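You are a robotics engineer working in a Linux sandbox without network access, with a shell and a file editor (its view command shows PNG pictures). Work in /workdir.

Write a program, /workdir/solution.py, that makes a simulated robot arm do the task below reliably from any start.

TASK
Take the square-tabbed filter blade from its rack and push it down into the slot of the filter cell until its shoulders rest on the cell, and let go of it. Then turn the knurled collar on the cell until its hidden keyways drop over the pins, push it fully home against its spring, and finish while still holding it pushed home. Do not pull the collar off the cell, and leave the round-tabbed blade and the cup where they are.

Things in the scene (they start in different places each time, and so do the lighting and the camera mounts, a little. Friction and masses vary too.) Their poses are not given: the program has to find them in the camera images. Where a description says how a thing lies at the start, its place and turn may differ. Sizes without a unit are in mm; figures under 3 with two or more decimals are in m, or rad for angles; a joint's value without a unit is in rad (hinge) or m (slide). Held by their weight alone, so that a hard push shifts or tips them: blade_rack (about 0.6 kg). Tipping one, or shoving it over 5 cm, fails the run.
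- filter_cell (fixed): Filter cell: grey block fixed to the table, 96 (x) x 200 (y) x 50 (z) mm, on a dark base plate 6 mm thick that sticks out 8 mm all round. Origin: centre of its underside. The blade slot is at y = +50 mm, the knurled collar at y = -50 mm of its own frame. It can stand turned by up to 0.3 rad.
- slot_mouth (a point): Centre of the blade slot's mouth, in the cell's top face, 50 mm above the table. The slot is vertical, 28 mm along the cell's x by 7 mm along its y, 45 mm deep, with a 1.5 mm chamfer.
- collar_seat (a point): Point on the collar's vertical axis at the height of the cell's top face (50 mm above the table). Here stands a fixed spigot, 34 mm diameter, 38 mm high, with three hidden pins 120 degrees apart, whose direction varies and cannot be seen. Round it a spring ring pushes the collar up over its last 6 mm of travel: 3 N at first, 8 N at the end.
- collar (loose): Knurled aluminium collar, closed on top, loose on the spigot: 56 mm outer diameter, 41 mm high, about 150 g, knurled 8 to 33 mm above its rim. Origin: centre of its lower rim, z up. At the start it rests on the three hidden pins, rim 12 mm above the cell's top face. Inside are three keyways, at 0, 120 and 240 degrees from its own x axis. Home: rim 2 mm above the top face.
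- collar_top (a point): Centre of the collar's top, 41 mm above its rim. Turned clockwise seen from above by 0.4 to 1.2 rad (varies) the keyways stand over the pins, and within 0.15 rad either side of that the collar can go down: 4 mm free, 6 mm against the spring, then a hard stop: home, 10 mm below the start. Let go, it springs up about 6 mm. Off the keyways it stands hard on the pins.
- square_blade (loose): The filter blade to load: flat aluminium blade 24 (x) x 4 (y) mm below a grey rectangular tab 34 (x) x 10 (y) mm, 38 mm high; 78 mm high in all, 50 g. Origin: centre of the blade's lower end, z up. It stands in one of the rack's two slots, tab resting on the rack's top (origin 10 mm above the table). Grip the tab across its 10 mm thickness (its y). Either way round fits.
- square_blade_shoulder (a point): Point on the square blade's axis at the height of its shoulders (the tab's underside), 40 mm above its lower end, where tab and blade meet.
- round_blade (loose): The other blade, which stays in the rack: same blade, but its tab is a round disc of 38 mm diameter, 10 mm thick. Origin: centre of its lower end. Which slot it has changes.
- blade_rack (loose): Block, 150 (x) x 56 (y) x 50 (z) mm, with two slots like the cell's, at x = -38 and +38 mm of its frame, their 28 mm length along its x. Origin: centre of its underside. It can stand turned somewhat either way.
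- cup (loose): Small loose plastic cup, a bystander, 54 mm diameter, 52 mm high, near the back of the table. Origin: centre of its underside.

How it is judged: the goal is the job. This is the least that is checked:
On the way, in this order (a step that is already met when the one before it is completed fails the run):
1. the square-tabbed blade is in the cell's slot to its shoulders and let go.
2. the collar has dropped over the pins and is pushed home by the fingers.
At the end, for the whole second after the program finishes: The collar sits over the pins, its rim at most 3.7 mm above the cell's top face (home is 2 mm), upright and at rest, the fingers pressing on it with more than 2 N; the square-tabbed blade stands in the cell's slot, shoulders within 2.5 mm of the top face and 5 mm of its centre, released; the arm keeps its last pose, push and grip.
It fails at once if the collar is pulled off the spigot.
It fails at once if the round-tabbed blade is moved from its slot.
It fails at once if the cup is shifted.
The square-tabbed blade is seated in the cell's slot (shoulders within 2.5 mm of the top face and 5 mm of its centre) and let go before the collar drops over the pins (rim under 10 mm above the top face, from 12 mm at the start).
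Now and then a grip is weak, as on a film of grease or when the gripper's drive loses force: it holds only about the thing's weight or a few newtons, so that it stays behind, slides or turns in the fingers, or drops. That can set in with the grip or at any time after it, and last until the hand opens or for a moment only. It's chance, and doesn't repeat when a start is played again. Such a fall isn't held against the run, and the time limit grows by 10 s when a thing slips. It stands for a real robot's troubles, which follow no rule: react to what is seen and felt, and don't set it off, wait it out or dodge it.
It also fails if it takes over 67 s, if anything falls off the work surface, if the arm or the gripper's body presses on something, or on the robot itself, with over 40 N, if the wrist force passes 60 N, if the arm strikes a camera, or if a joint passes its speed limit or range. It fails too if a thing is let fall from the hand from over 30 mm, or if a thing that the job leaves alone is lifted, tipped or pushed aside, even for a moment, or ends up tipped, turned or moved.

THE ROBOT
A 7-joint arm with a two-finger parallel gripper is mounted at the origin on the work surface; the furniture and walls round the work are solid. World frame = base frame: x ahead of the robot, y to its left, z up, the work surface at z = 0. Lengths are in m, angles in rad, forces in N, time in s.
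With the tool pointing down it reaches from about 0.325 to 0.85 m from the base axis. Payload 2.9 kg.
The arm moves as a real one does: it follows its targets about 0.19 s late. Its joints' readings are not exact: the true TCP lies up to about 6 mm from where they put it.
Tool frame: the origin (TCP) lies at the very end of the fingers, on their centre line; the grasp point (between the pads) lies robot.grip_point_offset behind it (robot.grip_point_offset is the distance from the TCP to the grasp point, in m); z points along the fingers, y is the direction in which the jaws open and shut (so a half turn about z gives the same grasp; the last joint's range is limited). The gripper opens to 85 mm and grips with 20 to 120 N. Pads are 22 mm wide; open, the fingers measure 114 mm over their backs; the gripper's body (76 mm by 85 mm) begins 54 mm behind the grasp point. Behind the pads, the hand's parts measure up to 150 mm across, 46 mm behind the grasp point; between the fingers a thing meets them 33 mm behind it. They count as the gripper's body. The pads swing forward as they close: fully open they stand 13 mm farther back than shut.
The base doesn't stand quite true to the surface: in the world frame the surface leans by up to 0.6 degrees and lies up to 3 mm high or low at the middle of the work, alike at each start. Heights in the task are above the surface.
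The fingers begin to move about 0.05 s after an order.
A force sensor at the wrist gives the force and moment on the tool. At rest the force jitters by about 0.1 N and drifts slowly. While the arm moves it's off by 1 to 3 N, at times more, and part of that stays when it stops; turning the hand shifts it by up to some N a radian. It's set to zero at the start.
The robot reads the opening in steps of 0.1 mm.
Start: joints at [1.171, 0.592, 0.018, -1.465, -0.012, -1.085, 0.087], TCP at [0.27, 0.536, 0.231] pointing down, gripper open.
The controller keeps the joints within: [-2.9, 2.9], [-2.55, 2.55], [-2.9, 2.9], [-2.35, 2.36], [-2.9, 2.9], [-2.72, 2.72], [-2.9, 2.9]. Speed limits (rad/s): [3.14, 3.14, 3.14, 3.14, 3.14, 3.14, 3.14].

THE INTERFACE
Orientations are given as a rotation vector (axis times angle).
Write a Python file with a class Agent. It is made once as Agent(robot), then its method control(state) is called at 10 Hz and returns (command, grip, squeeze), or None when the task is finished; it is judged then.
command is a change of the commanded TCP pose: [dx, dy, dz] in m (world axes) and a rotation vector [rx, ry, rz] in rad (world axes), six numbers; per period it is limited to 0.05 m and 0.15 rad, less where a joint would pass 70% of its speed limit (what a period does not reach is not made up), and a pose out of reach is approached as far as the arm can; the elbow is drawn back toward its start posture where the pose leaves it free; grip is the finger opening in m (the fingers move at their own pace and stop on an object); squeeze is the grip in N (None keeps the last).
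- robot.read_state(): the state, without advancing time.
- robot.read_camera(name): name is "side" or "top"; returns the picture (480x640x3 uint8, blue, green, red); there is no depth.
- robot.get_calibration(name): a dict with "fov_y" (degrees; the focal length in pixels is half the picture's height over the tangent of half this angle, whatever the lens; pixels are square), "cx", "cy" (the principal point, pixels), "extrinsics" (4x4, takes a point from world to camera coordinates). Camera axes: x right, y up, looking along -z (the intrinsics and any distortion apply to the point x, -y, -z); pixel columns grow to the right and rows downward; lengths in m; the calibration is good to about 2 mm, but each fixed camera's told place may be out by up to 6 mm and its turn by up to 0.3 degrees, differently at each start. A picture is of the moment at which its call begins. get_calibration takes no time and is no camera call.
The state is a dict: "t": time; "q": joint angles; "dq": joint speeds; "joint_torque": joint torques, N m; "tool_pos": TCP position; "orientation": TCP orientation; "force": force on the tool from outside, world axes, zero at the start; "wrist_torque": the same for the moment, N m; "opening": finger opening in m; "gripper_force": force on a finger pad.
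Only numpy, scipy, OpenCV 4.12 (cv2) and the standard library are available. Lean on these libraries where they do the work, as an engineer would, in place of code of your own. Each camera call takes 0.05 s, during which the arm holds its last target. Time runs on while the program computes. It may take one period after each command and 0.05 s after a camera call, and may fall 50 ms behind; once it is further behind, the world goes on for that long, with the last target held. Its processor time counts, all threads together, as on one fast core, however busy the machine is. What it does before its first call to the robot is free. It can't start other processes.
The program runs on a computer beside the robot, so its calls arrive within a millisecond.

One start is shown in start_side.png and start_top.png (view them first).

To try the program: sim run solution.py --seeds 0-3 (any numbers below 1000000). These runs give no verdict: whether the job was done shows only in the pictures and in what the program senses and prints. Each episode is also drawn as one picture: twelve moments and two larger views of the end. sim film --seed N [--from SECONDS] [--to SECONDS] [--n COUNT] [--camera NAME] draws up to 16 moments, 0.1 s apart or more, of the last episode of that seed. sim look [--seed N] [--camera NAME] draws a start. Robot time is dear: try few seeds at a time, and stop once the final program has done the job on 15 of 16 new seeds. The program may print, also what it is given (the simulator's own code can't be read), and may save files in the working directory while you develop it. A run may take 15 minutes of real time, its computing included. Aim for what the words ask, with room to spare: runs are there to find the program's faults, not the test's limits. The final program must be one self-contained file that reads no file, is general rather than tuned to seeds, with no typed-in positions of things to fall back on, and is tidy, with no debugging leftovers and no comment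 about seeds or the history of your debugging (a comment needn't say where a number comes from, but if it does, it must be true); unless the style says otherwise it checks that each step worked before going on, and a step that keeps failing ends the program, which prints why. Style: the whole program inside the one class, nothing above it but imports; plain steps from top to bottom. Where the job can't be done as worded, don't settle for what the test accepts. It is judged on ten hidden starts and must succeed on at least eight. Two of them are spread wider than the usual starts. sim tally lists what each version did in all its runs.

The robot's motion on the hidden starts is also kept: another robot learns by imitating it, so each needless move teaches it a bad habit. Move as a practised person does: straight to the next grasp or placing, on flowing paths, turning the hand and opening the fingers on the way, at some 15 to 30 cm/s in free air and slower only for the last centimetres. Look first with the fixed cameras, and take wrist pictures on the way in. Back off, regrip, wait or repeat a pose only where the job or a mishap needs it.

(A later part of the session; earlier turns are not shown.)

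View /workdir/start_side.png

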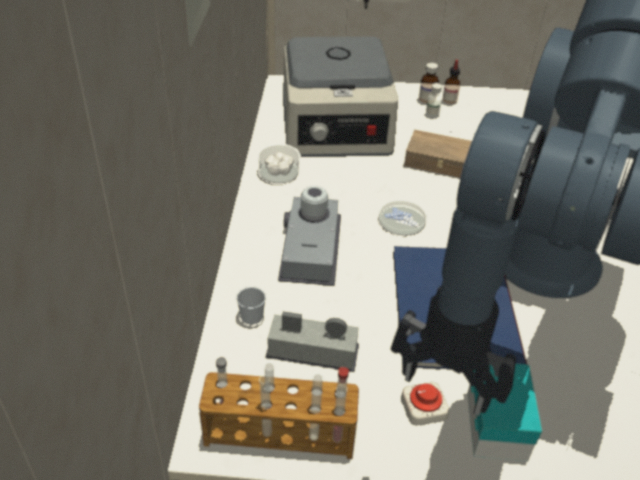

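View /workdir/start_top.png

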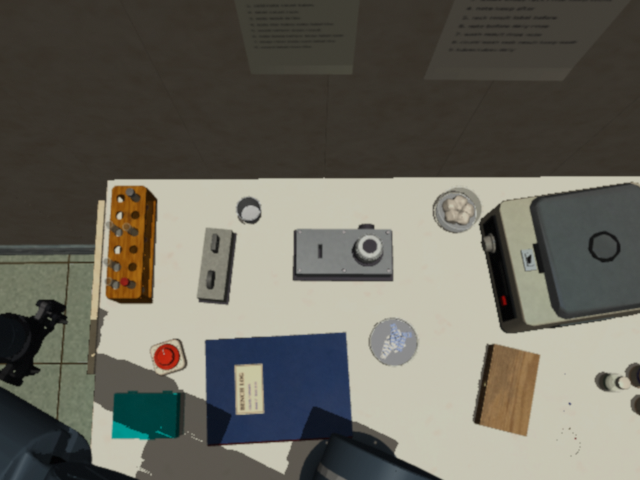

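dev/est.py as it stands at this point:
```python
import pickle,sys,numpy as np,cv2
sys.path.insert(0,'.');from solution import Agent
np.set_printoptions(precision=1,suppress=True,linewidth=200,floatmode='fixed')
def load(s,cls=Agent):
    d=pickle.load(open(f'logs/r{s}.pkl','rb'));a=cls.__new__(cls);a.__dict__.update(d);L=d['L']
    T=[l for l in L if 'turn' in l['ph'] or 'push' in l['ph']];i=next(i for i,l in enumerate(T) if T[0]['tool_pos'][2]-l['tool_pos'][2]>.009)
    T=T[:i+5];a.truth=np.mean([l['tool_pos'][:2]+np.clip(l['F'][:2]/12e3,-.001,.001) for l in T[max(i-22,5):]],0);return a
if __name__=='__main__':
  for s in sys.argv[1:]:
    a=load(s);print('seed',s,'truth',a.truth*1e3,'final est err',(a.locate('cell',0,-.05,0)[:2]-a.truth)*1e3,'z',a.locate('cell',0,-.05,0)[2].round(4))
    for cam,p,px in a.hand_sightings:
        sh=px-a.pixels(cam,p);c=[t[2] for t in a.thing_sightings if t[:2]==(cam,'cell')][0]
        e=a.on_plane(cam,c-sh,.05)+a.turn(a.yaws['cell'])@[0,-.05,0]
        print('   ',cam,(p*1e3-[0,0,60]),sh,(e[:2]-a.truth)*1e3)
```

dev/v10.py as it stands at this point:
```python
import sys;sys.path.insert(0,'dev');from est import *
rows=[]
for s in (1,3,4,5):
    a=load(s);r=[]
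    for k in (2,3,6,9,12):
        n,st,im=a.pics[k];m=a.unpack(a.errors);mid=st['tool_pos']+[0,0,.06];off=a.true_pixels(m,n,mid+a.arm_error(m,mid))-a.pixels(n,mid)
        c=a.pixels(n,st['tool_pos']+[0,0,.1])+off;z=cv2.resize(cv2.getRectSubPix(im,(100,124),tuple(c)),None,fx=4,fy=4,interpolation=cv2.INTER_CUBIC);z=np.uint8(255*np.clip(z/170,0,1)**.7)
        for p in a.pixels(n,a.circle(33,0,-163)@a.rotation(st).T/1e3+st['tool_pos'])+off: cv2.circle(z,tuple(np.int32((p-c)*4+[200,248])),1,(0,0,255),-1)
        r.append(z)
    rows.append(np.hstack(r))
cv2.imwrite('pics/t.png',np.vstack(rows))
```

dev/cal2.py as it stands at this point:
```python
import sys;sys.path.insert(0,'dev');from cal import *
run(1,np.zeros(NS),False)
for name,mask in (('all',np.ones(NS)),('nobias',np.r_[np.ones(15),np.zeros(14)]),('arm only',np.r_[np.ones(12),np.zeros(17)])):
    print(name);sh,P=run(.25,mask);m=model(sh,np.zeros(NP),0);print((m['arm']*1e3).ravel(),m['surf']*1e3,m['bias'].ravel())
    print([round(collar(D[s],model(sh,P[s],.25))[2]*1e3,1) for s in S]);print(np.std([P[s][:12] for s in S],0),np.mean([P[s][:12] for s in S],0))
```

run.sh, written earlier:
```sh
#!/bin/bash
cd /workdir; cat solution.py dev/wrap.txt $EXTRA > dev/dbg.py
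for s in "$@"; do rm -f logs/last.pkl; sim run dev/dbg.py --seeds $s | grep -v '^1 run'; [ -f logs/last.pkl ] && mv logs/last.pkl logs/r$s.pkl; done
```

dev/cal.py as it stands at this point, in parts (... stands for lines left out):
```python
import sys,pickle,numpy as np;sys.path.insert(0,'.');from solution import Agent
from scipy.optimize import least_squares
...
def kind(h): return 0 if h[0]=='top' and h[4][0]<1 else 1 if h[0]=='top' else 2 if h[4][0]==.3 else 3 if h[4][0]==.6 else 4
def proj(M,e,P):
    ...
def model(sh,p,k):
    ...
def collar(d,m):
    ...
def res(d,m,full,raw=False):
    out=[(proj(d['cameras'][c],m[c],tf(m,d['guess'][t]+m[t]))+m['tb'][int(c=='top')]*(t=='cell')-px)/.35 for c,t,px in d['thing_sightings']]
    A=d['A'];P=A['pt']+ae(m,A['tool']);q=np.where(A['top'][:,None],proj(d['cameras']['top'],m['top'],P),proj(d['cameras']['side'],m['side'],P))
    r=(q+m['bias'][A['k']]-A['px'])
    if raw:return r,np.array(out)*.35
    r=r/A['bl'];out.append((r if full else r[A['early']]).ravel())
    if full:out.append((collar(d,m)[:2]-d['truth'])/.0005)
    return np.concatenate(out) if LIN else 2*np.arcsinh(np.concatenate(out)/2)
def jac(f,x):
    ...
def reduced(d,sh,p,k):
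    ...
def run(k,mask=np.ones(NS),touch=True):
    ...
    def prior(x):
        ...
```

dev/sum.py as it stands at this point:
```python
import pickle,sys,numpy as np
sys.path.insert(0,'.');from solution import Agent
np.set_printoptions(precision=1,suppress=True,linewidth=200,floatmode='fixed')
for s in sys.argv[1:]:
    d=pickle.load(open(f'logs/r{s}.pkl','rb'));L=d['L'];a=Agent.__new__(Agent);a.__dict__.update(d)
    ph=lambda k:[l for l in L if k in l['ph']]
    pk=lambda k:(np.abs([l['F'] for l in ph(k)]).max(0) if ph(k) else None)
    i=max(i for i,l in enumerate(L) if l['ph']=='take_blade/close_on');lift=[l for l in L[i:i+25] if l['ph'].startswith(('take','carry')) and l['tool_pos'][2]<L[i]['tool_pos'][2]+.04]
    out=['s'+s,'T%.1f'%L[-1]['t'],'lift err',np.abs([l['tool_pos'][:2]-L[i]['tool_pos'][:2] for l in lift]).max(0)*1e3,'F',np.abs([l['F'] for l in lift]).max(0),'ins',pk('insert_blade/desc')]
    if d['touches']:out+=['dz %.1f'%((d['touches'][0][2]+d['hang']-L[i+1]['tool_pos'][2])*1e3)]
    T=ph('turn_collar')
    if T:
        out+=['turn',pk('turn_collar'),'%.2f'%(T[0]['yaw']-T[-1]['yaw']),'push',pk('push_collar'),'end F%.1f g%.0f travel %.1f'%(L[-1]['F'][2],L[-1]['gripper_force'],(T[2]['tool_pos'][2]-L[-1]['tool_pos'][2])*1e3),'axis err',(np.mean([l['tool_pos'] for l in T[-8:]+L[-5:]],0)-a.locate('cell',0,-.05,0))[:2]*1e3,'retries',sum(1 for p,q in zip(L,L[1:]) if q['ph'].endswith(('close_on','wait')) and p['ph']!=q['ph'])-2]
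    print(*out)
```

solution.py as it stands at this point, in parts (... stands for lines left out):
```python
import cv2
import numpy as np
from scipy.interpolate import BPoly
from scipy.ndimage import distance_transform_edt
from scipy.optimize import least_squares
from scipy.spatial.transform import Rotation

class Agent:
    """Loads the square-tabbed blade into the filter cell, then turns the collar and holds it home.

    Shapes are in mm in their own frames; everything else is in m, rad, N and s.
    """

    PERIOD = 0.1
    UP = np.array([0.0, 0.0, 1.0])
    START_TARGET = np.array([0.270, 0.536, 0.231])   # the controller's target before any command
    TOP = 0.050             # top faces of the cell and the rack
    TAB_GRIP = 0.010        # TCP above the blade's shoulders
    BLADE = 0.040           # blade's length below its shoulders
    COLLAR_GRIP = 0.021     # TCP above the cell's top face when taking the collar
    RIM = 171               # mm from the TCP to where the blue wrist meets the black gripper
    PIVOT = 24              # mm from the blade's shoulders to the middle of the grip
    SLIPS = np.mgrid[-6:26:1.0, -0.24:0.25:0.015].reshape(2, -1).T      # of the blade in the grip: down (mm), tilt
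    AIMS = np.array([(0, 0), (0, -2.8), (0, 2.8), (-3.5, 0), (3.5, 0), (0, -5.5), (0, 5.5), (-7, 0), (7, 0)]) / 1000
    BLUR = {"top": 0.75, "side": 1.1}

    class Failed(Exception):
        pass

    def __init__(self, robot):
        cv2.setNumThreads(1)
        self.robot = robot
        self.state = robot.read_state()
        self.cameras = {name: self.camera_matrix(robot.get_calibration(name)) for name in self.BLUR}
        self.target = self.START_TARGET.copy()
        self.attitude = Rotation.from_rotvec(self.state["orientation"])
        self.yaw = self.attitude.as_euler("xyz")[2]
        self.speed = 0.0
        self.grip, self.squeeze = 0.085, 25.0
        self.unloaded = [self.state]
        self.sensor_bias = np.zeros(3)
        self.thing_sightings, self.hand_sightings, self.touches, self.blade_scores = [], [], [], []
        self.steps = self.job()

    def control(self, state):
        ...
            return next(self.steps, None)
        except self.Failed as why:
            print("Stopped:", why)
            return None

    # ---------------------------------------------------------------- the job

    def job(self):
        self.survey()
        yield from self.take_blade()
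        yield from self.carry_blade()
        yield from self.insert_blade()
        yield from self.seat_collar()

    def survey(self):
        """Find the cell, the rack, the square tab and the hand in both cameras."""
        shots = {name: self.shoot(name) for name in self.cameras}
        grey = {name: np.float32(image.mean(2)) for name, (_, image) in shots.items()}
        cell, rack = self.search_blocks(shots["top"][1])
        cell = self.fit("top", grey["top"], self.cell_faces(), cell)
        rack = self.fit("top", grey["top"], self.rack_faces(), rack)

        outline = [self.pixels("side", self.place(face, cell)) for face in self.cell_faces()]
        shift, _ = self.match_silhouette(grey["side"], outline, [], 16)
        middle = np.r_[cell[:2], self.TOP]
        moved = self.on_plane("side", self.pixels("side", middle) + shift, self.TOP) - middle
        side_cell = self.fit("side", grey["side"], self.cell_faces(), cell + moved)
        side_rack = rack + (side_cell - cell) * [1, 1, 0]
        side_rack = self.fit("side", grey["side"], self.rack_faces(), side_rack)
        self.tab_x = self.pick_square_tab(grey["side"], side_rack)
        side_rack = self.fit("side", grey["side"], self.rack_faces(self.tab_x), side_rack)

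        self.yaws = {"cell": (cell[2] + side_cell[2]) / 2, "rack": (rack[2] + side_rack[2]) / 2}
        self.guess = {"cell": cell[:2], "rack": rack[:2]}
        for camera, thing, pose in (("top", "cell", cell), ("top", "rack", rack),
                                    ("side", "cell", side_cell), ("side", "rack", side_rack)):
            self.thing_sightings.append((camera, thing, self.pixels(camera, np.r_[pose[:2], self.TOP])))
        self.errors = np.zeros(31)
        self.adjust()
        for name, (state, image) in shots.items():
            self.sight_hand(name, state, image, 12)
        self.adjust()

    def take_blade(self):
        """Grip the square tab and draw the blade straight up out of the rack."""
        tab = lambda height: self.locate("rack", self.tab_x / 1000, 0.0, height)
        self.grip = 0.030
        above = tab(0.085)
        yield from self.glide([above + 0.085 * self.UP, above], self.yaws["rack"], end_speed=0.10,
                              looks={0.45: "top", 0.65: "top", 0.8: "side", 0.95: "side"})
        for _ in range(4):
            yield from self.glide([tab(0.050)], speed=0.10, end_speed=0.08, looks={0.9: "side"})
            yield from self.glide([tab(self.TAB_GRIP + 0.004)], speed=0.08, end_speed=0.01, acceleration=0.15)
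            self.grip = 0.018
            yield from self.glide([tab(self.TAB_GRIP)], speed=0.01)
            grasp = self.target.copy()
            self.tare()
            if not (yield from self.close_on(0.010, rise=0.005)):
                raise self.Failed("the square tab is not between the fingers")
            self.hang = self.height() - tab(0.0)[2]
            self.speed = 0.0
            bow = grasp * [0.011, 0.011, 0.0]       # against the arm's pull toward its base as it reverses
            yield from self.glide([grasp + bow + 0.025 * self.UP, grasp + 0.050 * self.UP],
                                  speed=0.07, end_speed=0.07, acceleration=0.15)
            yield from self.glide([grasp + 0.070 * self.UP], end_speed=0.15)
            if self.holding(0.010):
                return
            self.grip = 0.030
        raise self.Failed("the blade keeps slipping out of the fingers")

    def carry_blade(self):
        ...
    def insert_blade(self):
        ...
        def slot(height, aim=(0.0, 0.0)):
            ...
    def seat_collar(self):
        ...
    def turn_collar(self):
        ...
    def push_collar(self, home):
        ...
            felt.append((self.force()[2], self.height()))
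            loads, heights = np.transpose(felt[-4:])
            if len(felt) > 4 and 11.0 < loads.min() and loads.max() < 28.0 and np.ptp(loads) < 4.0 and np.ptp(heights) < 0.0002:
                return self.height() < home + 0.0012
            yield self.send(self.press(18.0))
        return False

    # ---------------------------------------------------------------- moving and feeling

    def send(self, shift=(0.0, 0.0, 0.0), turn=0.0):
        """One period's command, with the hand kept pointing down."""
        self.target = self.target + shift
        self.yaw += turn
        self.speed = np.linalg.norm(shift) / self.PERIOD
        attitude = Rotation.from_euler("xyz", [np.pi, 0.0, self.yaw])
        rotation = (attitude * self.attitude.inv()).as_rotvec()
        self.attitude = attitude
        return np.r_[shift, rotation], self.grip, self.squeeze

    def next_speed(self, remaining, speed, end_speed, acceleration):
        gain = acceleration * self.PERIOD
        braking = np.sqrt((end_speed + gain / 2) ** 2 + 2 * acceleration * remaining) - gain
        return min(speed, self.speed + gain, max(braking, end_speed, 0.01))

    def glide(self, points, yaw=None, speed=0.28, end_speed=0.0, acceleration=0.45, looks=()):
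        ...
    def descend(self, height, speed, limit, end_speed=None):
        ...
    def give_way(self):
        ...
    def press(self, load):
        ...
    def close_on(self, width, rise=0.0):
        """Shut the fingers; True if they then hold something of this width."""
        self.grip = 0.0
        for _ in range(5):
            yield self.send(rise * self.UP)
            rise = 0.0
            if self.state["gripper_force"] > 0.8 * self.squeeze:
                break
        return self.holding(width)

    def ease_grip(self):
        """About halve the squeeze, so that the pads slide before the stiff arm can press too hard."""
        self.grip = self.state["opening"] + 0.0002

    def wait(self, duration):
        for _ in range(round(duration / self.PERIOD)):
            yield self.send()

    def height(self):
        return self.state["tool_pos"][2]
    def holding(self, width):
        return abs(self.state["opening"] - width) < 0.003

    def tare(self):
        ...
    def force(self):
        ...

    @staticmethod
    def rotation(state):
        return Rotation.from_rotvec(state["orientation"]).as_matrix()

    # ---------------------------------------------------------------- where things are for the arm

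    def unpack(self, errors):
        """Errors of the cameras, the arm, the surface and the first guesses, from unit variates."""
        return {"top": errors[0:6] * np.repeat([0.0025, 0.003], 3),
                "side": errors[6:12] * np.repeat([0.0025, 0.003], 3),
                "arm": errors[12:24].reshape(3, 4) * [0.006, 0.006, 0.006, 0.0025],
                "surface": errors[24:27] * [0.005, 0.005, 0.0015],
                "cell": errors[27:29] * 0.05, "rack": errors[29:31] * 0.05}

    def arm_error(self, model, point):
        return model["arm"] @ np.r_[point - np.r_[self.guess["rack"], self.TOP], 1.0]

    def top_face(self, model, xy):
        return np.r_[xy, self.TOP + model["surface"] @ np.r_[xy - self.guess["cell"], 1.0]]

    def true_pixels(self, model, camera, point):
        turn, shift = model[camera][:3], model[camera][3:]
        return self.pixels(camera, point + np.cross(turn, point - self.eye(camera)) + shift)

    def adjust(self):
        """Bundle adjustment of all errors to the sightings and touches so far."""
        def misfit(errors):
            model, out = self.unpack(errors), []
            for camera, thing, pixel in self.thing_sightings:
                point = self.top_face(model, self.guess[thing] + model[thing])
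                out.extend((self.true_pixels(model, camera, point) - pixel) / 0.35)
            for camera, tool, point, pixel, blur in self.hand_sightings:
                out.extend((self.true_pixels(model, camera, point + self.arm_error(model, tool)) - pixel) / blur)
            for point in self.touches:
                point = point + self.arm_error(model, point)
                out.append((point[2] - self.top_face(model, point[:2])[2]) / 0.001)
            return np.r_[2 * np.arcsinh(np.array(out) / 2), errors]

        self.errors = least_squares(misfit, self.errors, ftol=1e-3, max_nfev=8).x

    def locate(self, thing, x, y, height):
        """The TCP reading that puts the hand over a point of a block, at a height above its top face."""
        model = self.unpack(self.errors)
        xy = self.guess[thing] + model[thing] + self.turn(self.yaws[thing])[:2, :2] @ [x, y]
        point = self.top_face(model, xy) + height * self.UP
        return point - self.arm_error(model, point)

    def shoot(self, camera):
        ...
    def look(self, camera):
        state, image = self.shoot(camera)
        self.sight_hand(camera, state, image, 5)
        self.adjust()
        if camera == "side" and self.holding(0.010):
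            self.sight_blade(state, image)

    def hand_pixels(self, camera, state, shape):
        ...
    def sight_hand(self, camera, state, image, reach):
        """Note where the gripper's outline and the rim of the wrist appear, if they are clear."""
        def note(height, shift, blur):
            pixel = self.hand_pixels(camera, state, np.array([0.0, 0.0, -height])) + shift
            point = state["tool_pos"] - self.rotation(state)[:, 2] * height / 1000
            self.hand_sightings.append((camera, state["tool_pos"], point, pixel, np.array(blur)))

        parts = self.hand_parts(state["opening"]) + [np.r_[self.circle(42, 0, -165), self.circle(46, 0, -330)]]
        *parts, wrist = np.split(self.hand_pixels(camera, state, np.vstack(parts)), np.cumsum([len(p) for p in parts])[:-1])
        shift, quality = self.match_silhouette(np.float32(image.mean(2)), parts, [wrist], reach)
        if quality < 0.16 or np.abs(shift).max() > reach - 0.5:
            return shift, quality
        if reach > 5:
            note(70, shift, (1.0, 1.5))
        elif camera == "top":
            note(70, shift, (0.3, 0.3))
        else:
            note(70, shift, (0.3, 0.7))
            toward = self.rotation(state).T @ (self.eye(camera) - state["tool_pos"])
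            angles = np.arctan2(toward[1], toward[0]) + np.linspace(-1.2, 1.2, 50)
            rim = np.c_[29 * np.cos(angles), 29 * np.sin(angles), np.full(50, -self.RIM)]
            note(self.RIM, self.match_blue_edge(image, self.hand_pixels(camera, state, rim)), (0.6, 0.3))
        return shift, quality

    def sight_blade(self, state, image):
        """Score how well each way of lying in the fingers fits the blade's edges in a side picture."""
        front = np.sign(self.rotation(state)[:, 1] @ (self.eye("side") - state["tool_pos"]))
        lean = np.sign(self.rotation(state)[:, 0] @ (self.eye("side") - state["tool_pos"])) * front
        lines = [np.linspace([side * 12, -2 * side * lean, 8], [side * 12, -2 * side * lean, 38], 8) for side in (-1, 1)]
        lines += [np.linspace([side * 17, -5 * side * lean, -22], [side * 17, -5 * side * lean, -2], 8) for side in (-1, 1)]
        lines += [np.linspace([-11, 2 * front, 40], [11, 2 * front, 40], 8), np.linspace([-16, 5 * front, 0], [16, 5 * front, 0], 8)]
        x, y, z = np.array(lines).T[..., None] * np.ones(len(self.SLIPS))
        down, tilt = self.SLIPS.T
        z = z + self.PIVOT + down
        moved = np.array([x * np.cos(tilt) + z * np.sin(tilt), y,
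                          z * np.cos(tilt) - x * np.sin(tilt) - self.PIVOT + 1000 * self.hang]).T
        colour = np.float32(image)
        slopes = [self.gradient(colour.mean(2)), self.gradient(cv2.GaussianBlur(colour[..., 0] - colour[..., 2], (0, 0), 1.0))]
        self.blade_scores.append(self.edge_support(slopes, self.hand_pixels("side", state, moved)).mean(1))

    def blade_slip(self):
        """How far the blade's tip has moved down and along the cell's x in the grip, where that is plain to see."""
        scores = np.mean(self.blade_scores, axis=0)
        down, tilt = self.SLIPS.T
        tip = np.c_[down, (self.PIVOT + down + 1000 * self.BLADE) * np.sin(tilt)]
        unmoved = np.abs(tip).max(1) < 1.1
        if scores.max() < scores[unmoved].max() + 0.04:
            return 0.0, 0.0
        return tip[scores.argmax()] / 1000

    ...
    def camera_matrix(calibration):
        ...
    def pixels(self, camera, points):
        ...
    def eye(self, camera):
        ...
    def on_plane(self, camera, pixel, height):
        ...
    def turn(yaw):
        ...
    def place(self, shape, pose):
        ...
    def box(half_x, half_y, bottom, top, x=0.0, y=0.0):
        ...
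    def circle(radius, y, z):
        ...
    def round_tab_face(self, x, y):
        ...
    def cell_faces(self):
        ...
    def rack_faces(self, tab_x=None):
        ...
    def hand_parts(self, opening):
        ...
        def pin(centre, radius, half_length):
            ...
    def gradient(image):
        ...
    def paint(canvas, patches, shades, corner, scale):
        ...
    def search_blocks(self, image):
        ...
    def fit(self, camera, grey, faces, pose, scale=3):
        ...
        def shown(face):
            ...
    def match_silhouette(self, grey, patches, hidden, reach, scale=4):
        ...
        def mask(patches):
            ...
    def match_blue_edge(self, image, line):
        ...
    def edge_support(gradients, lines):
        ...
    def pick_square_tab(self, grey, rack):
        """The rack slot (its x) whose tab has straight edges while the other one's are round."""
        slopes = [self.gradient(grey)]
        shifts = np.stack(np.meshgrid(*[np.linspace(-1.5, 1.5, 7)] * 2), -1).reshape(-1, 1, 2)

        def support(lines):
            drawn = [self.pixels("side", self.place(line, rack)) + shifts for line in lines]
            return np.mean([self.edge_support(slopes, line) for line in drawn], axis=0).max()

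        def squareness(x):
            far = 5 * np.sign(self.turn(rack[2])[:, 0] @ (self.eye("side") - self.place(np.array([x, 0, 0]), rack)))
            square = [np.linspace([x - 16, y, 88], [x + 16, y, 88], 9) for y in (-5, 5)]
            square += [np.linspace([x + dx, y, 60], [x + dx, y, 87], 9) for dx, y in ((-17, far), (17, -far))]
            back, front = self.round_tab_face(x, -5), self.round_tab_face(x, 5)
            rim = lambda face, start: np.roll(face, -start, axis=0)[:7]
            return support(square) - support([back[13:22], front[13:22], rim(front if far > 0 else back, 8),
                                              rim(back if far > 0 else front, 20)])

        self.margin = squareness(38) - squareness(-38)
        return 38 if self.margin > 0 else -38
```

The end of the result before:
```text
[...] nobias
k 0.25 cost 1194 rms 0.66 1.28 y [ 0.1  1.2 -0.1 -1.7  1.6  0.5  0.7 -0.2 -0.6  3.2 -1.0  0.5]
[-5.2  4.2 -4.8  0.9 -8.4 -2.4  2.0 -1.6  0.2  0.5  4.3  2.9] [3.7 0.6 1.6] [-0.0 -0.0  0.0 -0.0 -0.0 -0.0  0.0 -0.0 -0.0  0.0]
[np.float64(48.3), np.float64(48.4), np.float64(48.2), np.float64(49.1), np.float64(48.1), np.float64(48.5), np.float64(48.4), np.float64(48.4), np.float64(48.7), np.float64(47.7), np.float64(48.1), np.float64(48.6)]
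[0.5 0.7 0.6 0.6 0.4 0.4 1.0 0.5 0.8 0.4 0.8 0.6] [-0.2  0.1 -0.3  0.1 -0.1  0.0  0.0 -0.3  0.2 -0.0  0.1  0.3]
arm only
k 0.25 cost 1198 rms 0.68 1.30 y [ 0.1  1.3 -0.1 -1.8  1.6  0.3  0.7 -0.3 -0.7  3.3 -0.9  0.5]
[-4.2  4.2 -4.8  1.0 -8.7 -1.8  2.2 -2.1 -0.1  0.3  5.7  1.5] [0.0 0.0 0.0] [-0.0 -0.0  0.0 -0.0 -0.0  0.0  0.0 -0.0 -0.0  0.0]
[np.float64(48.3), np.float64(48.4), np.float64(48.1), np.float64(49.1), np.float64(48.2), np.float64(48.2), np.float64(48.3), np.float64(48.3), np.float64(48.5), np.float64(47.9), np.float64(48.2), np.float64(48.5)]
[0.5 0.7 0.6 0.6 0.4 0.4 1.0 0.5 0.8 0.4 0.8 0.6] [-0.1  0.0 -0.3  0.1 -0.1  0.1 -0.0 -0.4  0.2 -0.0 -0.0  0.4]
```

```bash
cd /workdir && cat > dev/v10.py <<'E'
import sys;sys.path.insert(0,'dev');from est import *
rows=[]
for s in sys.argv[1:]:
    a=load(s);r=[]
    for (cam,th,px) in a.thing_sightings:
        if th!='cell':continue
        im=[p[2] for p in a.pics if p[0]==cam][0];pose=np.r_[a.on_plane(cam,px,.05)[:2],a.yaws[th]];c=np.round(px);k=7
        z=cv2.resize(cv2.getRectSubPix(im,(131,91),tuple(c)),None,fx=k,fy=k,interpolation=cv2.INTER_CUBIC);z=np.uint8(np.clip(z*1.3,0,255))
        for f in a.cell_faces():
            if len(f)>24:continue
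            for q in (a.pixels(cam,a.place(f,pose))-c+[65.5,45.5])*k-.5:cv2.circle(z,tuple(np.int32(q.round())),2,(0,0,255),-1)
        r.append(z)
    rows.append(np.hstack(r))
cv2.imwrite('pics/t.png',np.vstack(rows))
E
python dev/v10.py 10 4
```

View /workdir/pics/t.png

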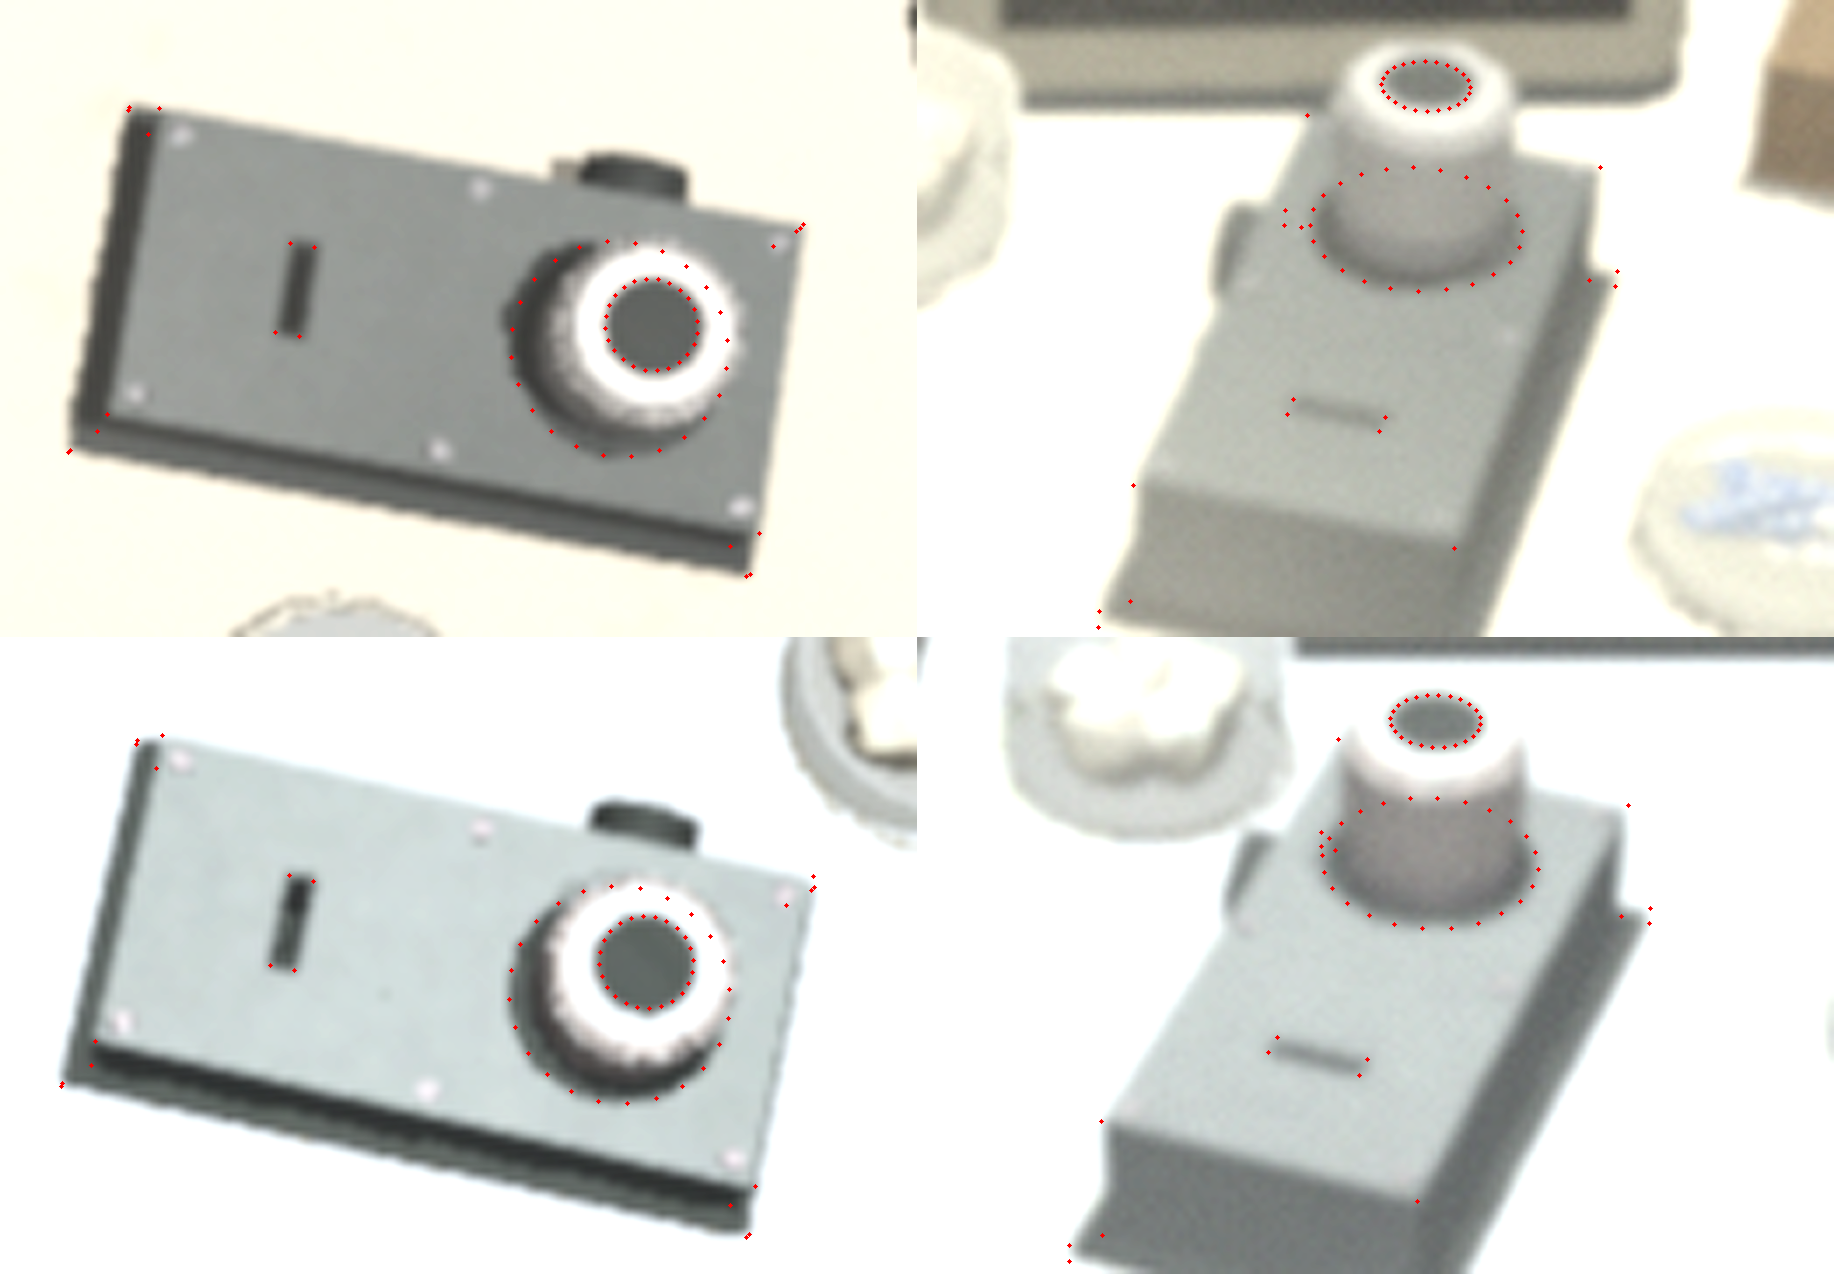

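```bash
cd /workdir && sed -i "s|-px)/.35 for c,t,px|-px)/W[c] for c,t,px|; s|^O=|W={'top':.35,'side':.35}\nO=|" dev/cal.py && cat > dev/cal2.py <<'E'
import sys;sys.path.insert(0,'dev');from cal import *
for wt,ws in ((.2,(.2,.35)),(.2,(.2,.7)),(.2,(.2,1.2)),(.35,(.2,.7))):
    W['top']=wt;W['side']=np.array(ws);print(wt,ws)
    sh,P=run(.25,np.r_[np.ones(12),np.zeros(17)]);m=model(sh,np.zeros(NP),0);print((m['arm']*1e3).ravel(),np.array([collar(D[s],model(sh,P[s],.25))[2]*1e3 for s in S]))
E
python dev/cal2.py
```

```text
0.2 (0.2, 0.35)
k 0.25 cost 1266 rms 0.63 1.32 y [ 0.2  1.2 -0.2 -1.7  1.6  0.1  0.7 -0.4 -0.6  3.3 -1.2  0.6]
[-4.1  4.4 -4.9  1.0 -8.6 -1.9  2.2 -2.1  0.1  0.3  5.7  1.5] [48.3 48.4 48.1 49.1 48.1 48.2 48.3 48.3 48.5 47.9 48.2 48.5]
0.2 (0.2, 0.7)
k 0.25 cost 1247 rms 0.63 1.38 y [ 0.3  1.5 -0.2 -1.3  1.7  0.1  0.8 -0.5 -0.7  3.2 -1.7  0.9]
[-4.2  4.3 -4.8  1.0 -8.0 -1.2  1.4 -2.0  0.8  1.0  4.9  1.3] [48.6 48.8 48.5 49.3 48.5 48.5 48.6 48.6 48.7 48.6 48.7 48.6]
0.2 (0.2, 1.2)
k 0.25 cost 1237 rms 0.64 1.46 y [ 0.1  1.8 -0.3 -1.0  1.6 -0.0  0.9 -0.7 -1.0  3.3 -2.1  1.1]
[-4.1  4.3 -4.7  1.0 -7.3 -0.6  0.6 -2.0  1.3  1.6  4.1  1.0] [49.0 49.2 48.8 49.6 48.9 48.9 49.0 49.0 49.2 49.2 49.3 48.9]
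0.35 (0.2, 0.7)
k 0.25 cost 1198 rms 0.62 1.36 y [ 0.3  1.6 -0.1 -1.3  1.7  0.2  0.9 -0.4 -0.7  3.2 -1.5  0.9]
[-4.4  4.2 -4.9  1.1 -8.0 -1.2  1.5 -2.0  0.7  1.0  5.0  1.3] [48.6 48.8 48.5 49.3 48.5 48.5 48.6 48.6 48.8 48.6 48.8 48.7]
```

```bash
cd /workdir && python - <<'E'
import pickle,numpy as np
np.set_printoptions(precision=2,suppress=True,linewidth=200,floatmode='fixed')
for s in (1,3,4,5,6,7,8,9,10,11,12):
    d=pickle.load(open(f'logs/r{s}.pkl','rb'));L=d['L'];T=[l for l in L if 'turn' in l['ph']];P=[l for l in L if 'push' in l['ph']]
    z0=T[3]['tool_pos'][2];z=np.array([z0-l['tool_pos'][2] for l in P])*1e3;F=np.array([l['F'][2] for l in P])
    print(s,'yaw0 %.2f'%L[0]['yaw'],'q7',np.array([T[0]['q'][6],L[-1]['q'][6]]),'minF %.1f median free %.1f'%(F[z<4].min(),np.median(F[z<3.5])),'spring',np.interp([5,7,9],np.maximum.accumulate(z),F),'first',np.array([l['F'][2] for l in T[:6]]).round(), 'sink %.2f'%((T[0]['tool_pos'][2]-z0)*1e3))
E
```

```text
1 yaw0 1.09 q7 [-0.53  0.20] minF -2.2 median free -1.4 spring [2.89 3.92 4.84] first [17.00 15.00 13.00 14.00 29.00 33.00] sink 0.01
3 yaw0 1.09 q7 [-0.17  0.62] minF -2.2 median free -1.6 spring [4.15 5.12 5.98] first [15.00 14.00 13.00 14.00 31.00 38.00] sink 0.02
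4 yaw0 1.09 q7 [-0.02  0.78] minF -2.8 median free -1.5 spring [2.24 3.88 5.43] first [14.00 13.00 12.00 16.00 32.00 37.00] sink 0.08
5 yaw0 1.09 q7 [0.18 0.89] minF -1.6 median free -0.8 spring [4.57 5.17 6.33] first [19.00 18.00 17.00 18.00 33.00 37.00] sink 0.02
6 yaw0 1.09 q7 [0.04 0.91] minF -1.6 median free -1.3 spring [2.35 6.04 7.60] first [13.00 12.00  7.00  9.00 12.00 14.00] sink 0.07
7 yaw0 1.09 q7 [0.11 0.56] minF -1.8 median free -1.4 spring [3.90 4.89 5.82] first [16.00 16.00 10.00 12.00 15.00 15.00] sink 0.09
8 yaw0 1.09 q7 [-0.31  0.32] minF -2.0 median free -0.8 spring [2.38 4.04 5.18] first [12.00 12.00  8.00  9.00 11.00 15.00] sink 0.10
9 yaw0 1.09 q7 [-0.27  0.13] minF -1.2 median free -0.7 spring [2.56 4.63 5.58] first [16.00 14.00 10.00 11.00 11.00 12.00] sink 0.07
10 yaw0 1.09 q7 [-0.28  0.20] minF -0.9 median free -0.5 spring [2.44 3.42 5.30] first [24.00 21.00 17.00 18.00 16.00 11.00] sink 0.04
11 yaw0 1.09 q7 [-0.14  0.68] minF -1.3 median free -0.6 spring [3.98 4.45 5.88] first [20.00 19.00 14.00 15.00 16.00 10.00] sink 0.08
12 yaw0 1.08 q7 [0.21 1.02] minF -1.6 median free -1.1 spring [3.79 5.57 7.06] first [14.00 13.00  9.00 10.00 12.00 16.00] sink 0.07
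```

```bash
cd /workdir && cp solution.py dev/v9_solution.py && python - <<'E'
s=open('solution.py').read()
def rep(a,b):
    global s
    assert s.count(a)==1,(s.count(a),a)
    s=s.replace(a,b)
def between(a,b,new):
    global s
    i=s.index(a);j=s.index(b,i);s=s[:i]+new+s[j:]
between('    PERIOD = 0.1','    class Failed','''    PERIOD = 0.1
    UP = np.array([0.0, 0.0, 1.0])
    START_TARGET = np.array([0.270, 0.536, 0.231])      # the controller's target before any command
    TOP = 0.050             # top faces of the cell and the rack
    TAB = 0.010             # thickness of the tab
    TAB_GRIP = 0.010        # TCP above the blade's shoulders
    BLADE = 0.040           # blade's length below its shoulders
    COLLAR = 0.056          # diameter of the collar
    COLLAR_GRIP = 0.021     # TCP above the cell's top face when taking the collar
    RIM = 171               # mm from the TCP to where the blue wrist meets the black gripper
    PIVOT = 24              # mm from the blade's shoulders to the middle of the grip
    BLUR = {"top": 0.75, "side": 1.1}       # of the cameras, pixels

    # Calibration of the arm, refined in each run: true TCP less its reading, affine in (x, y, z, 1).
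    ARM_ERROR = np.array([[-4.2, 4.2, -4.8, 2.9], [-8.7, -1.8, 2.2, 2.1], [-0.1, 0.3, 5.7, 1.2]]) / 1000
    # Where the slot is felt for, in turn, in the cell's frame.
    AIMS = np.array([(0, 0), (0, -2.7), (0, 2.7), (-3.5, 0), (3.5, 0), (0, -5.4), (0, 5.4), (-7, 0), (7, 0)]) / 1000
    # Ways in which the blade may have slipped in the grip: down (mm) and tilt.
    SLIPS = np.mgrid[-6:26:1.0, -0.24:0.25:0.015].reshape(2, -1).T

''')
rep('''        self.sensor_bias = np.zeros(3)
        self.thing_sightings, self.hand_sightings, self.touches, self.blade_scores = [], [], [], []
''','''        self.sensor_bias = np.zeros(3)
        self.errors = np.zeros(28)
        self.thing_sightings, self.hand_sightings, self.slip_scores = [], [], []
        self.aim = self.AIMS[0]
''')
rep("        self.errors = np.zeros(31)\n","")
between('    def job(self)','    def survey','''    def job(self):
        self.survey()
        yield from self.reach_tab()
        yield from self.load_blade()
        yield from self.reach_collar()
        yield from self.seat_collar()

''')
between('    def take_blade','    # ---------------------------------------------------------------- moving and','''    def reach_tab(self):
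        self.grip = 0.030
        above = self.rack_slot(0.085)
        yield from self.glide([above + 0.085 * self.UP, above], self.yaws["rack"], end_speed=0.10,
                              looks={0.45: "top", 0.65: "top", 0.8: "side", 0.95: "side"})
        yield from self.glide([self.rack_slot(0.050)], speed=0.10, end_speed=0.08, looks={0.9: "side"})
        yield from self.glide([self.rack_slot(self.TAB_GRIP + 0.004)], speed=0.08, end_speed=0.01, acceleration=0.15)

    def load_blade(self):
        """Move the blade from the rack to the cell and let go; if it slips into either slot, take it again there."""
        in_rack = True
        for _ in range(5):
            if in_rack:
                yield from self.grip_tab(self.rack_slot, rise=0.005)
                seated = yield from self.while_holding(self.move_blade())
            else:
                yield from self.grip_tab(self.cell_slot)
                seated = yield from self.while_holding(self.push_blade())
            self.grip = 0.035
            if seated:
                yield self.halt(0.002)
                return
            in_rack = self.over(self.rack_slot)
            if not in_rack and not self.over(self.cell_slot):
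                raise self.Failed("the blade was dropped between the rack and the cell")
            yield from self.return_to_tab("rack" if in_rack else "cell", self.rack_slot if in_rack else self.cell_slot)
        raise self.Failed("the blade keeps slipping in the fingers")

    def grip_tab(self, slot, rise=0.0):
        self.grip = 0.018
        yield from self.glide([slot(self.TAB_GRIP)], speed=0.01)
        self.tare()
        if not (yield from self.close_on(self.TAB, rise)):
            raise self.Failed("the square tab is not between the fingers")
        self.hang = self.height() - slot(0.0)[2]
        self.slip_scores = []

    def return_to_tab(self, thing, slot):
        """Bring the opening fingers warily back down round a tab that has slipped from them."""
        yield self.halt(0.002)
        yield from self.wait(0.3)
        height = np.clip(self.target[2] - slot(0.0)[2], self.TAB_GRIP, 0.050)
        yield from self.glide([slot(height)], self.yaws[thing], speed=0.06)
        yield from self.wait(0.3)
        if not (yield from self.descend(slot(self.TAB_GRIP + 0.004)[2], 0.015, 6.0)):
            yield self.halt(0.008)
            raise self.Failed(f"the blade slipped and does not stand in the {thing}'s slot")

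    def move_blade(self):
        """True once the gripped blade stands on its shoulders in the cell."""
        if not (yield from self.draw_blade()):
            return False
        yield from self.carry_blade()
        yield from self.find_mouth()
        return (yield from self.push_blade())

    def draw_blade(self):
        """Draw the blade straight up out of the rack, or set it down again if the grip feels weak."""
        grasp = self.rack_slot(self.TAB_GRIP)
        bow = grasp * [0.005, 0.005, 0.0]       # against the arm's drift toward its base as it reverses
        yield from self.glide([grasp + bow + 0.012 * self.UP, grasp + bow + 0.028 * self.UP],
                              speed=0.07, end_speed=0.07, acceleration=0.15)
        if self.state["gripper_force"] < 0.75 * self.squeeze:
            yield self.halt(0.002)
            yield from self.descend(grasp[2], 0.010, 4.0)
            return False
        yield from self.glide([grasp + 0.050 * self.UP], speed=0.07, end_speed=0.07)
        yield from self.glide([grasp + 0.070 * self.UP], end_speed=0.15)
        return True

    def carry_blade(self):
        above = self.blade_over_slot(self.BLADE + 0.040)
        yield from self.glide([self.target + 0.04 * self.UP, above + 0.04 * self.UP, above], self.yaws["cell"],
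                              end_speed=0.07, looks={0.7: "side", 0.99: "side"})
        yield from self.glide([self.blade_over_slot(self.BLADE + 0.016)], speed=0.07, end_speed=0.04,
                              acceleration=0.15, looks={0.3: "side", 0.9: "side"})
        yield from self.glide([self.blade_over_slot(self.BLADE + 0.005)], speed=0.04, end_speed=0.01, acceleration=0.15)

    def find_mouth(self):
        """Ease the blade's tip into the slot; if it lands beside it, lift and try next to that."""
        self.tare()
        for self.aim in self.AIMS:
            if self.aim.any():
                yield self.halt(0.009)
                yield from self.wait(0.2)
                yield from self.glide([self.blade_over_slot(self.BLADE + 0.013)], speed=0.015)
            if (yield from self.descend(self.blade_over_slot(self.BLADE - 0.007)[2], 0.010, 3.0)):
                return
        yield self.halt(0.009)
        raise self.Failed("the blade does not find the slot")

    def push_blade(self):
        """Push the blade down the slot; True if it gets down to its shoulders."""
        self.ease_grip()
        yield from self.descend(self.blade_over_slot(0.003)[2], 0.045, 12.0, end_speed=0.010)
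        yield from self.descend(self.blade_over_slot(-0.006)[2], 0.010, 4.0)
        return self.height() < self.blade_over_slot(0.002)[2]

    def reach_collar(self):
        yield from self.glide([self.target + 0.040 * self.UP], end_speed=0.18)
        self.grip = 0.075
        above = self.collar_axis(0.065)
        yield from self.glide([self.target + 0.04 * self.UP, above + 0.035 * self.UP, above], end_speed=0.09)
        yield from self.glide([self.collar_axis(self.COLLAR_GRIP + 0.004)], speed=0.09, end_speed=0.01,
                              acceleration=0.15)
        self.grip = 0.064
        yield from self.glide([self.collar_axis(self.COLLAR_GRIP)], speed=0.01)

    def seat_collar(self):
        """Grip the collar, turn it onto the keyways and hold it home; take it afresh, and firmer, if it slips."""
        for attempt in range(4):
            self.tare()
            if not (yield from self.close_on(self.COLLAR)):
                raise self.Failed("the collar is not between the fingers")
            if attempt == 0:
                self.ease_grip()
            home = yield from self.turn_collar()
            if home is not None and (yield from self.push_collar(home)):
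                return
            self.grip = 0.068
            yield self.halt(0.002)
            yield from self.glide([self.collar_axis(self.COLLAR_GRIP)], speed=0.02)
            yield from self.wait(0.6)
        raise self.Failed("the collar does not go home")

    def turn_collar(self):
        """Press the collar on its pins and turn it until it sinks. Returns the TCP height of home, or None."""
        rest, on_pins, rate = self.height(), [], 0.0
        reliefs = iter([0.0005] * 4)        # the arm sags as the turn frees its joints
        for _ in range(80):
            load = self.force()[2]
            if load > 9.0:
                on_pins.append(self.height())
                rest = max(on_pins[-5:])
            if rest - self.height() > 0.0012 and load < 6.0:
                if self.yaws["cell"] - self.yaw < 0.2:      # too soon for a keyway: the pads are sliding
                    return None
                return rest - (0.010 if on_pins else 0.0057)    # a collar that dropped earlier rests on the spring
            if self.state["q"][6] > 2.6:
                return None
            rate = min(rate + 0.06, 0.45) if on_pins and load > 3.0 else 0.0
            relief = next(reliefs, 0.0) if rate else 0.0
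            yield self.send(self.press(14.0) + relief * self.UP, -rate * self.PERIOD)
        return None

    def push_collar(self, home):
        """Push the collar down its spring; True once it stands steadily on the hard stop."""
        yield self.halt(-0.002)
        yield from self.descend(home + 0.003, 0.005, 11.0)
        felt = []
        while len(felt) < 50 and self.height() > home - 0.0018:
            felt.append((self.force()[2], self.height()))
            loads, heights = np.transpose(felt[-4:])
            steady = len(felt) > 4 and np.ptp(loads) < 4.0 and np.ptp(heights) < 0.0002
            if steady and 11.0 < loads.min() and loads.max() < 28.0:
                return self.height() < home + 0.0012
            yield self.send(self.press(18.0))
        return False

''')
rep('''    def next_speed(''','''    def halt(self, rise):
        """The command that puts the target this far above where the hand is now."""
        command = self.send((self.height() + rise - self.target[2]) * self.UP)
        self.speed = 0.0
        return command

    def next_speed(''')
rep('''                break
        return self.holding(width)
''','''                break
        return self.holding(width)

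    def while_holding(self, steps):
        """Run the steps and pass on their result; False as soon as the blade has left the fingers."""
        while self.holding(self.TAB):
            try:
                yield next(steps)
            except StopIteration as end:
                return end.value
        return False
''')
rep('''        return abs(self.state["opening"] - width) < 0.003
''','''        stopped_by_it = self.grip == 0.0 or self.state["gripper_force"] > 1.0
        return stopped_by_it and abs(self.state["opening"] - width) < 0.003

    def over(self, slot):
        return np.linalg.norm((self.state["tool_pos"] - slot(0.0))[:2]) < 0.012
''')
between('    def unpack','    def true_pixels','''    def rack_slot(self, height):
        return self.locate("rack", self.tab_x / 1000, 0.0, height)

    def cell_slot(self, height):
        return self.locate("cell", 0.0, 0.050 + self.aim[1], height)

    def collar_axis(self, height):
        return self.locate("cell", 0.0, -0.050 + self.aim[1], height)

    def blade_over_slot(self, height):
        """Where the TCP is when the gripped blade's tip is on the aim and its shoulders are this high."""
        down, across = self.blade_slip()
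        return self.locate("cell", self.aim[0] - across, 0.050 + self.aim[1], self.hang + down + height)

    def locate(self, thing, x, y, height):
        """The TCP reading that puts the hand over a point of a block, at a height above its top face."""
        model = self.unpack(self.errors)
        xy = self.guess[thing] + model[thing] + self.turn(self.yaws[thing])[:2, :2] @ [x, y]
        point = np.r_[xy, self.TOP + height]
        return point - self.arm_error(model, point)

    def unpack(self, errors):
        """Errors of the cameras (turn, shift), the arm and the first guesses, from unit variates."""
        return {"top": errors[0:6] * np.repeat([0.0025, 0.003], 3),
                "side": errors[6:12] * np.repeat([0.0025, 0.003], 3),
                "arm": errors[12:24].reshape(3, 4) * [0.002, 0.002, 0.002, 0.0008],
                "cell": errors[24:26] * 0.05, "rack": errors[26:28] * 0.05}

    def arm_error(self, model, point):
        middle = np.r_[(self.guess["rack"] + self.guess["cell"]) / 2, self.TOP]
        return self.ARM_ERROR @ np.r_[point, 1.0] + model["arm"] @ np.r_[point - middle, 1.0]

''')
rep("to the sightings and touches so far","to the sightings so far")
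rep("point = self.top_face(model, self.guess[thing] + model[thing])","point = np.r_[self.guess[thing] + model[thing], self.TOP]")
between("            for point in self.touches:","            return np.r_[2 * np.arcsinh","")
i=s.index("    def locate",s.index("def adjust"));j=s.index("    def shoot");s=s[:i]+s[j:]
rep('camera == "side" and self.holding(0.010)','camera == "side" and self.holding(self.TAB)')
rep('''        *parts, wrist = np.split(self.hand_pixels(camera, state, np.vstack(parts)), np.cumsum([len(p) for p in parts])[:-1])
''','''        cuts = np.cumsum([len(part) for part in parts])[:-1]
        *parts, wrist = np.split(self.hand_pixels(camera, state, np.vstack(parts)), cuts)
''')
rep("            return shift, quality\n","            return\n")
rep("(0.6, 0.3))\n        return shift, quality\n","(0.6, 0.3))\n")
between("    def sight_blade","    def blade_slip",'''    def sight_blade(self, state, image):
        """Score how well each way of lying in the fingers fits the blade's edges in a side picture."""
        right, front, _ = np.sign(self.rotation(state).T @ (self.eye("side") - state["tool_pos"]))
        edges = [([-11, 2 * front, 40], [11, 2 * front, 40]), ([-16, 5 * front, 0], [16, 5 * front, 0])]
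        for side in (-1, 1):
            outer = -side * right * front
            edges += [([12 * side, 2 * outer, 8], [12 * side, 2 * outer, 38]),
                      ([17 * side, 5 * outer, -22], [17 * side, 5 * outer, -2])]
        x, y, z = np.array([np.linspace(*edge, 8) for edge in edges]).T[..., None] * np.ones(len(self.SLIPS))
        down, tilt = self.SLIPS.T
        z = z + self.PIVOT + down
        moved = np.array([x * np.cos(tilt) + z * np.sin(tilt), y,
                          z * np.cos(tilt) - x * np.sin(tilt) - self.PIVOT + 1000 * self.hang]).T
        colour = np.float32(image)
        tint = cv2.GaussianBlur(colour[..., 0] - colour[..., 2], (0, 0), 1.0)
        slopes = [self.gradient(colour.mean(2)), self.gradient(tint)]
        self.slip_scores.append(self.edge_support(slopes, self.hand_pixels("side", state, moved)).mean(1))

''')
rep("        scores = np.mean(self.blade_scores, axis=0)\n","        if len(self.slip_scores) < 2:\n            return 0.0, 0.0\n        scores = np.mean(self.slip_scores, axis=0)\n")
rep('''        self.margin = squareness(38) - squareness(-38)
        return 38 if self.margin > 0 else -38''','''        return max((-38, 38), key=squareness)''')
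open('solution.py','w').write(s)

w='''

import pickle
Base = Agent
class Agent(Base):
    def __init__(s, robot):
        s.L=[]; s.pics=[]; s.ev=[]
        super().__init__(robot)
    def shoot(s, camera):
        r=super().shoot(camera); s.pics.append((camera,)+r); return r
    def sight_blade(s, state, *a):
        super().sight_blade(state, *a); s.ev.append((state['t'],'slip %s this %s'%(np.round(s.blade_slip(),4),s.SLIPS[s.slip_scores[-1].argmax()].round(2))))
    def phase(s):
        names=[];g=s.steps
        while g is not None and getattr(g,'gi_frame',None):
            if g.gi_code.co_name=='while_holding': g=g.gi_frame.f_locals['steps'];continue
            names.append(g.gi_code.co_name); g=g.gi_yieldfrom
        return '/'.join(n for n in names if n not in('job','load_blade','move_blade','seat_collar'))
    def fault(s,c): return c
    def control(s, st):
        c=super().control(st)
        if c is not None: c=s.fault(c)
        s.L.append(dict(st,target=s.target.copy(),yaw=s.yaw,F=s.force(),grip=s.grip,ph=s.phase()))
        if c is None:
            keep={k:v for k,v in s.__dict__.items() if k not in('robot','steps')}
            pickle.dump(keep,open('/workdir/logs/last.pkl','wb'))
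        return c
'''
open('dev/wrap.txt','w').write(w)
open('dev/sum.py','w').write('''import pickle,sys,numpy as np
sys.path.insert(0,'.');from solution import Agent
np.set_printoptions(precision=1,suppress=True,linewidth=200,floatmode='fixed')
for s in sys.argv[1:]:
    d=pickle.load(open(f'logs/r{s}.pkl','rb'));L=d['L'];a=Agent.__new__(Agent);a.__dict__.update(d)
    ph=lambda k:[l for l in L if k in l['ph']]
    pk=lambda k:'%.0f'%(np.linalg.norm([l['F'] for l in ph(k)],axis=1).max() if ph(k) else 0)
    n=lambda k:sum(1 for p,q in zip(L,L[1:]) if q['ph']==k and p['ph']!=k)
    out=['s'+s,'T%.1f'%L[-1]['t'],'grips',n('grip_tab/close_on'),n('close_on'),'aim',a.aim*1e3,'slip',np.array(a.blade_slip())*1e3,'min g %.0f'%min(l['gripper_force'] for l in ph('draw')+ph('carry')),'F draw',pk('draw'),'mouth',pk('mouth'),'seat',pk('push_blade')]
    if ph('push_blade'):out+=['dz %.1f'%((ph('push_blade')[-1]['tool_pos'][2]-a.blade_over_slot(0)[2])*1e3)]
    T=ph('turn_collar')
    if T:
        C=T[6:]+ph('push_collar');Q=np.array([l['tool_pos'][:2]+np.clip(l['F'][:2]/15e3,-.0007,.0007) for l in C]);tr=(np.percentile(Q,5,0)+np.percentile(Q,95,0))/2;a.aim=a.aim*0
        out+=['turn',pk('turn_collar'),'%.2f'%(T[0]['yaw']-T[-1]['yaw']),'push',pk('push_collar'),'end F%.1f g%.0f travel %.1f'%(L[-1]['F'][2],L[-1]['gripper_force'],(T[2]['tool_pos'][2]-L[-1]['tool_pos'][2])*1e3),'est-true',(a.collar_axis(0)[:2]-tr)*1e3]
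    print(*out)
''')
E
awk 'length>120{print FILENAME": "FNR": "length}' solution.py; dev/run.sh 13 14 15 | grep -v drawn; python dev/sum.py 13 14 15; sim tally | tail -2
```

```text
solution.py: 528: 122
solution.py: 543: 121
solution.py: 599: 124
solution.py: 625: 128
solution.py: 645: 121
solution.py: 649: 131
solution.py: 687: 125
seed 13: ran (18.57 s, 0.82 s of it while the program computed)
  peaks (forces smoothed over 0.04 s; joint_speed as a share of its limit): {'wrist_N': 23.26, 'joint_speed': 0.24}
seed 14: ran (18.82 s, 0.77 s of it while the program computed)
  peaks (forces smoothed over 0.04 s; joint_speed as a share of its limit): {'wrist_N': 39.46, 'joint_speed': 0.23}
seed 15: ran (22.52 s, 0.97 s of it while the program computed)
  peaks (forces smoothed over 0.04 s; joint_speed as a share of its limit): {'wrist_N': 22.71, 'joint_speed': 0.2}
s13 T17.3 grips 1 1 aim [0.0 0.0] slip [0.0 0.0] min g 26 F draw 18 mouth 0 seat 1 dz 1.0 turn 23 1.06 push 19 end F18.3 g18 travel 10.0 est-true [ 0.1 -0.1]
s14 T17.5 grips 1 1 aim [0.0 0.0] slip [0.0 0.0] min g 26 F draw 17 mouth 1 seat 3 dz 1.1 turn 23 0.48 push 39 end F12.2 g15 travel 10.5 est-true [0.1 0.1]
s15 T21.2 grips 2 1 aim [0.0 0.0] slip [0.0 4.8] min g 4 F draw 2 mouth 1 seat 1 dz 1.0 turn 23 0.97 push 20 end F19.5 g15 travel 10.0 est-true [0.6 0.6]
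version 10, dev/dbg.py: 3 runs, on seeds 13-15; peak wrist force 40 N, highest fall 0 mm, largest shift of a thing to be left alone 3 mm
The program as it stands hasn't run.
```

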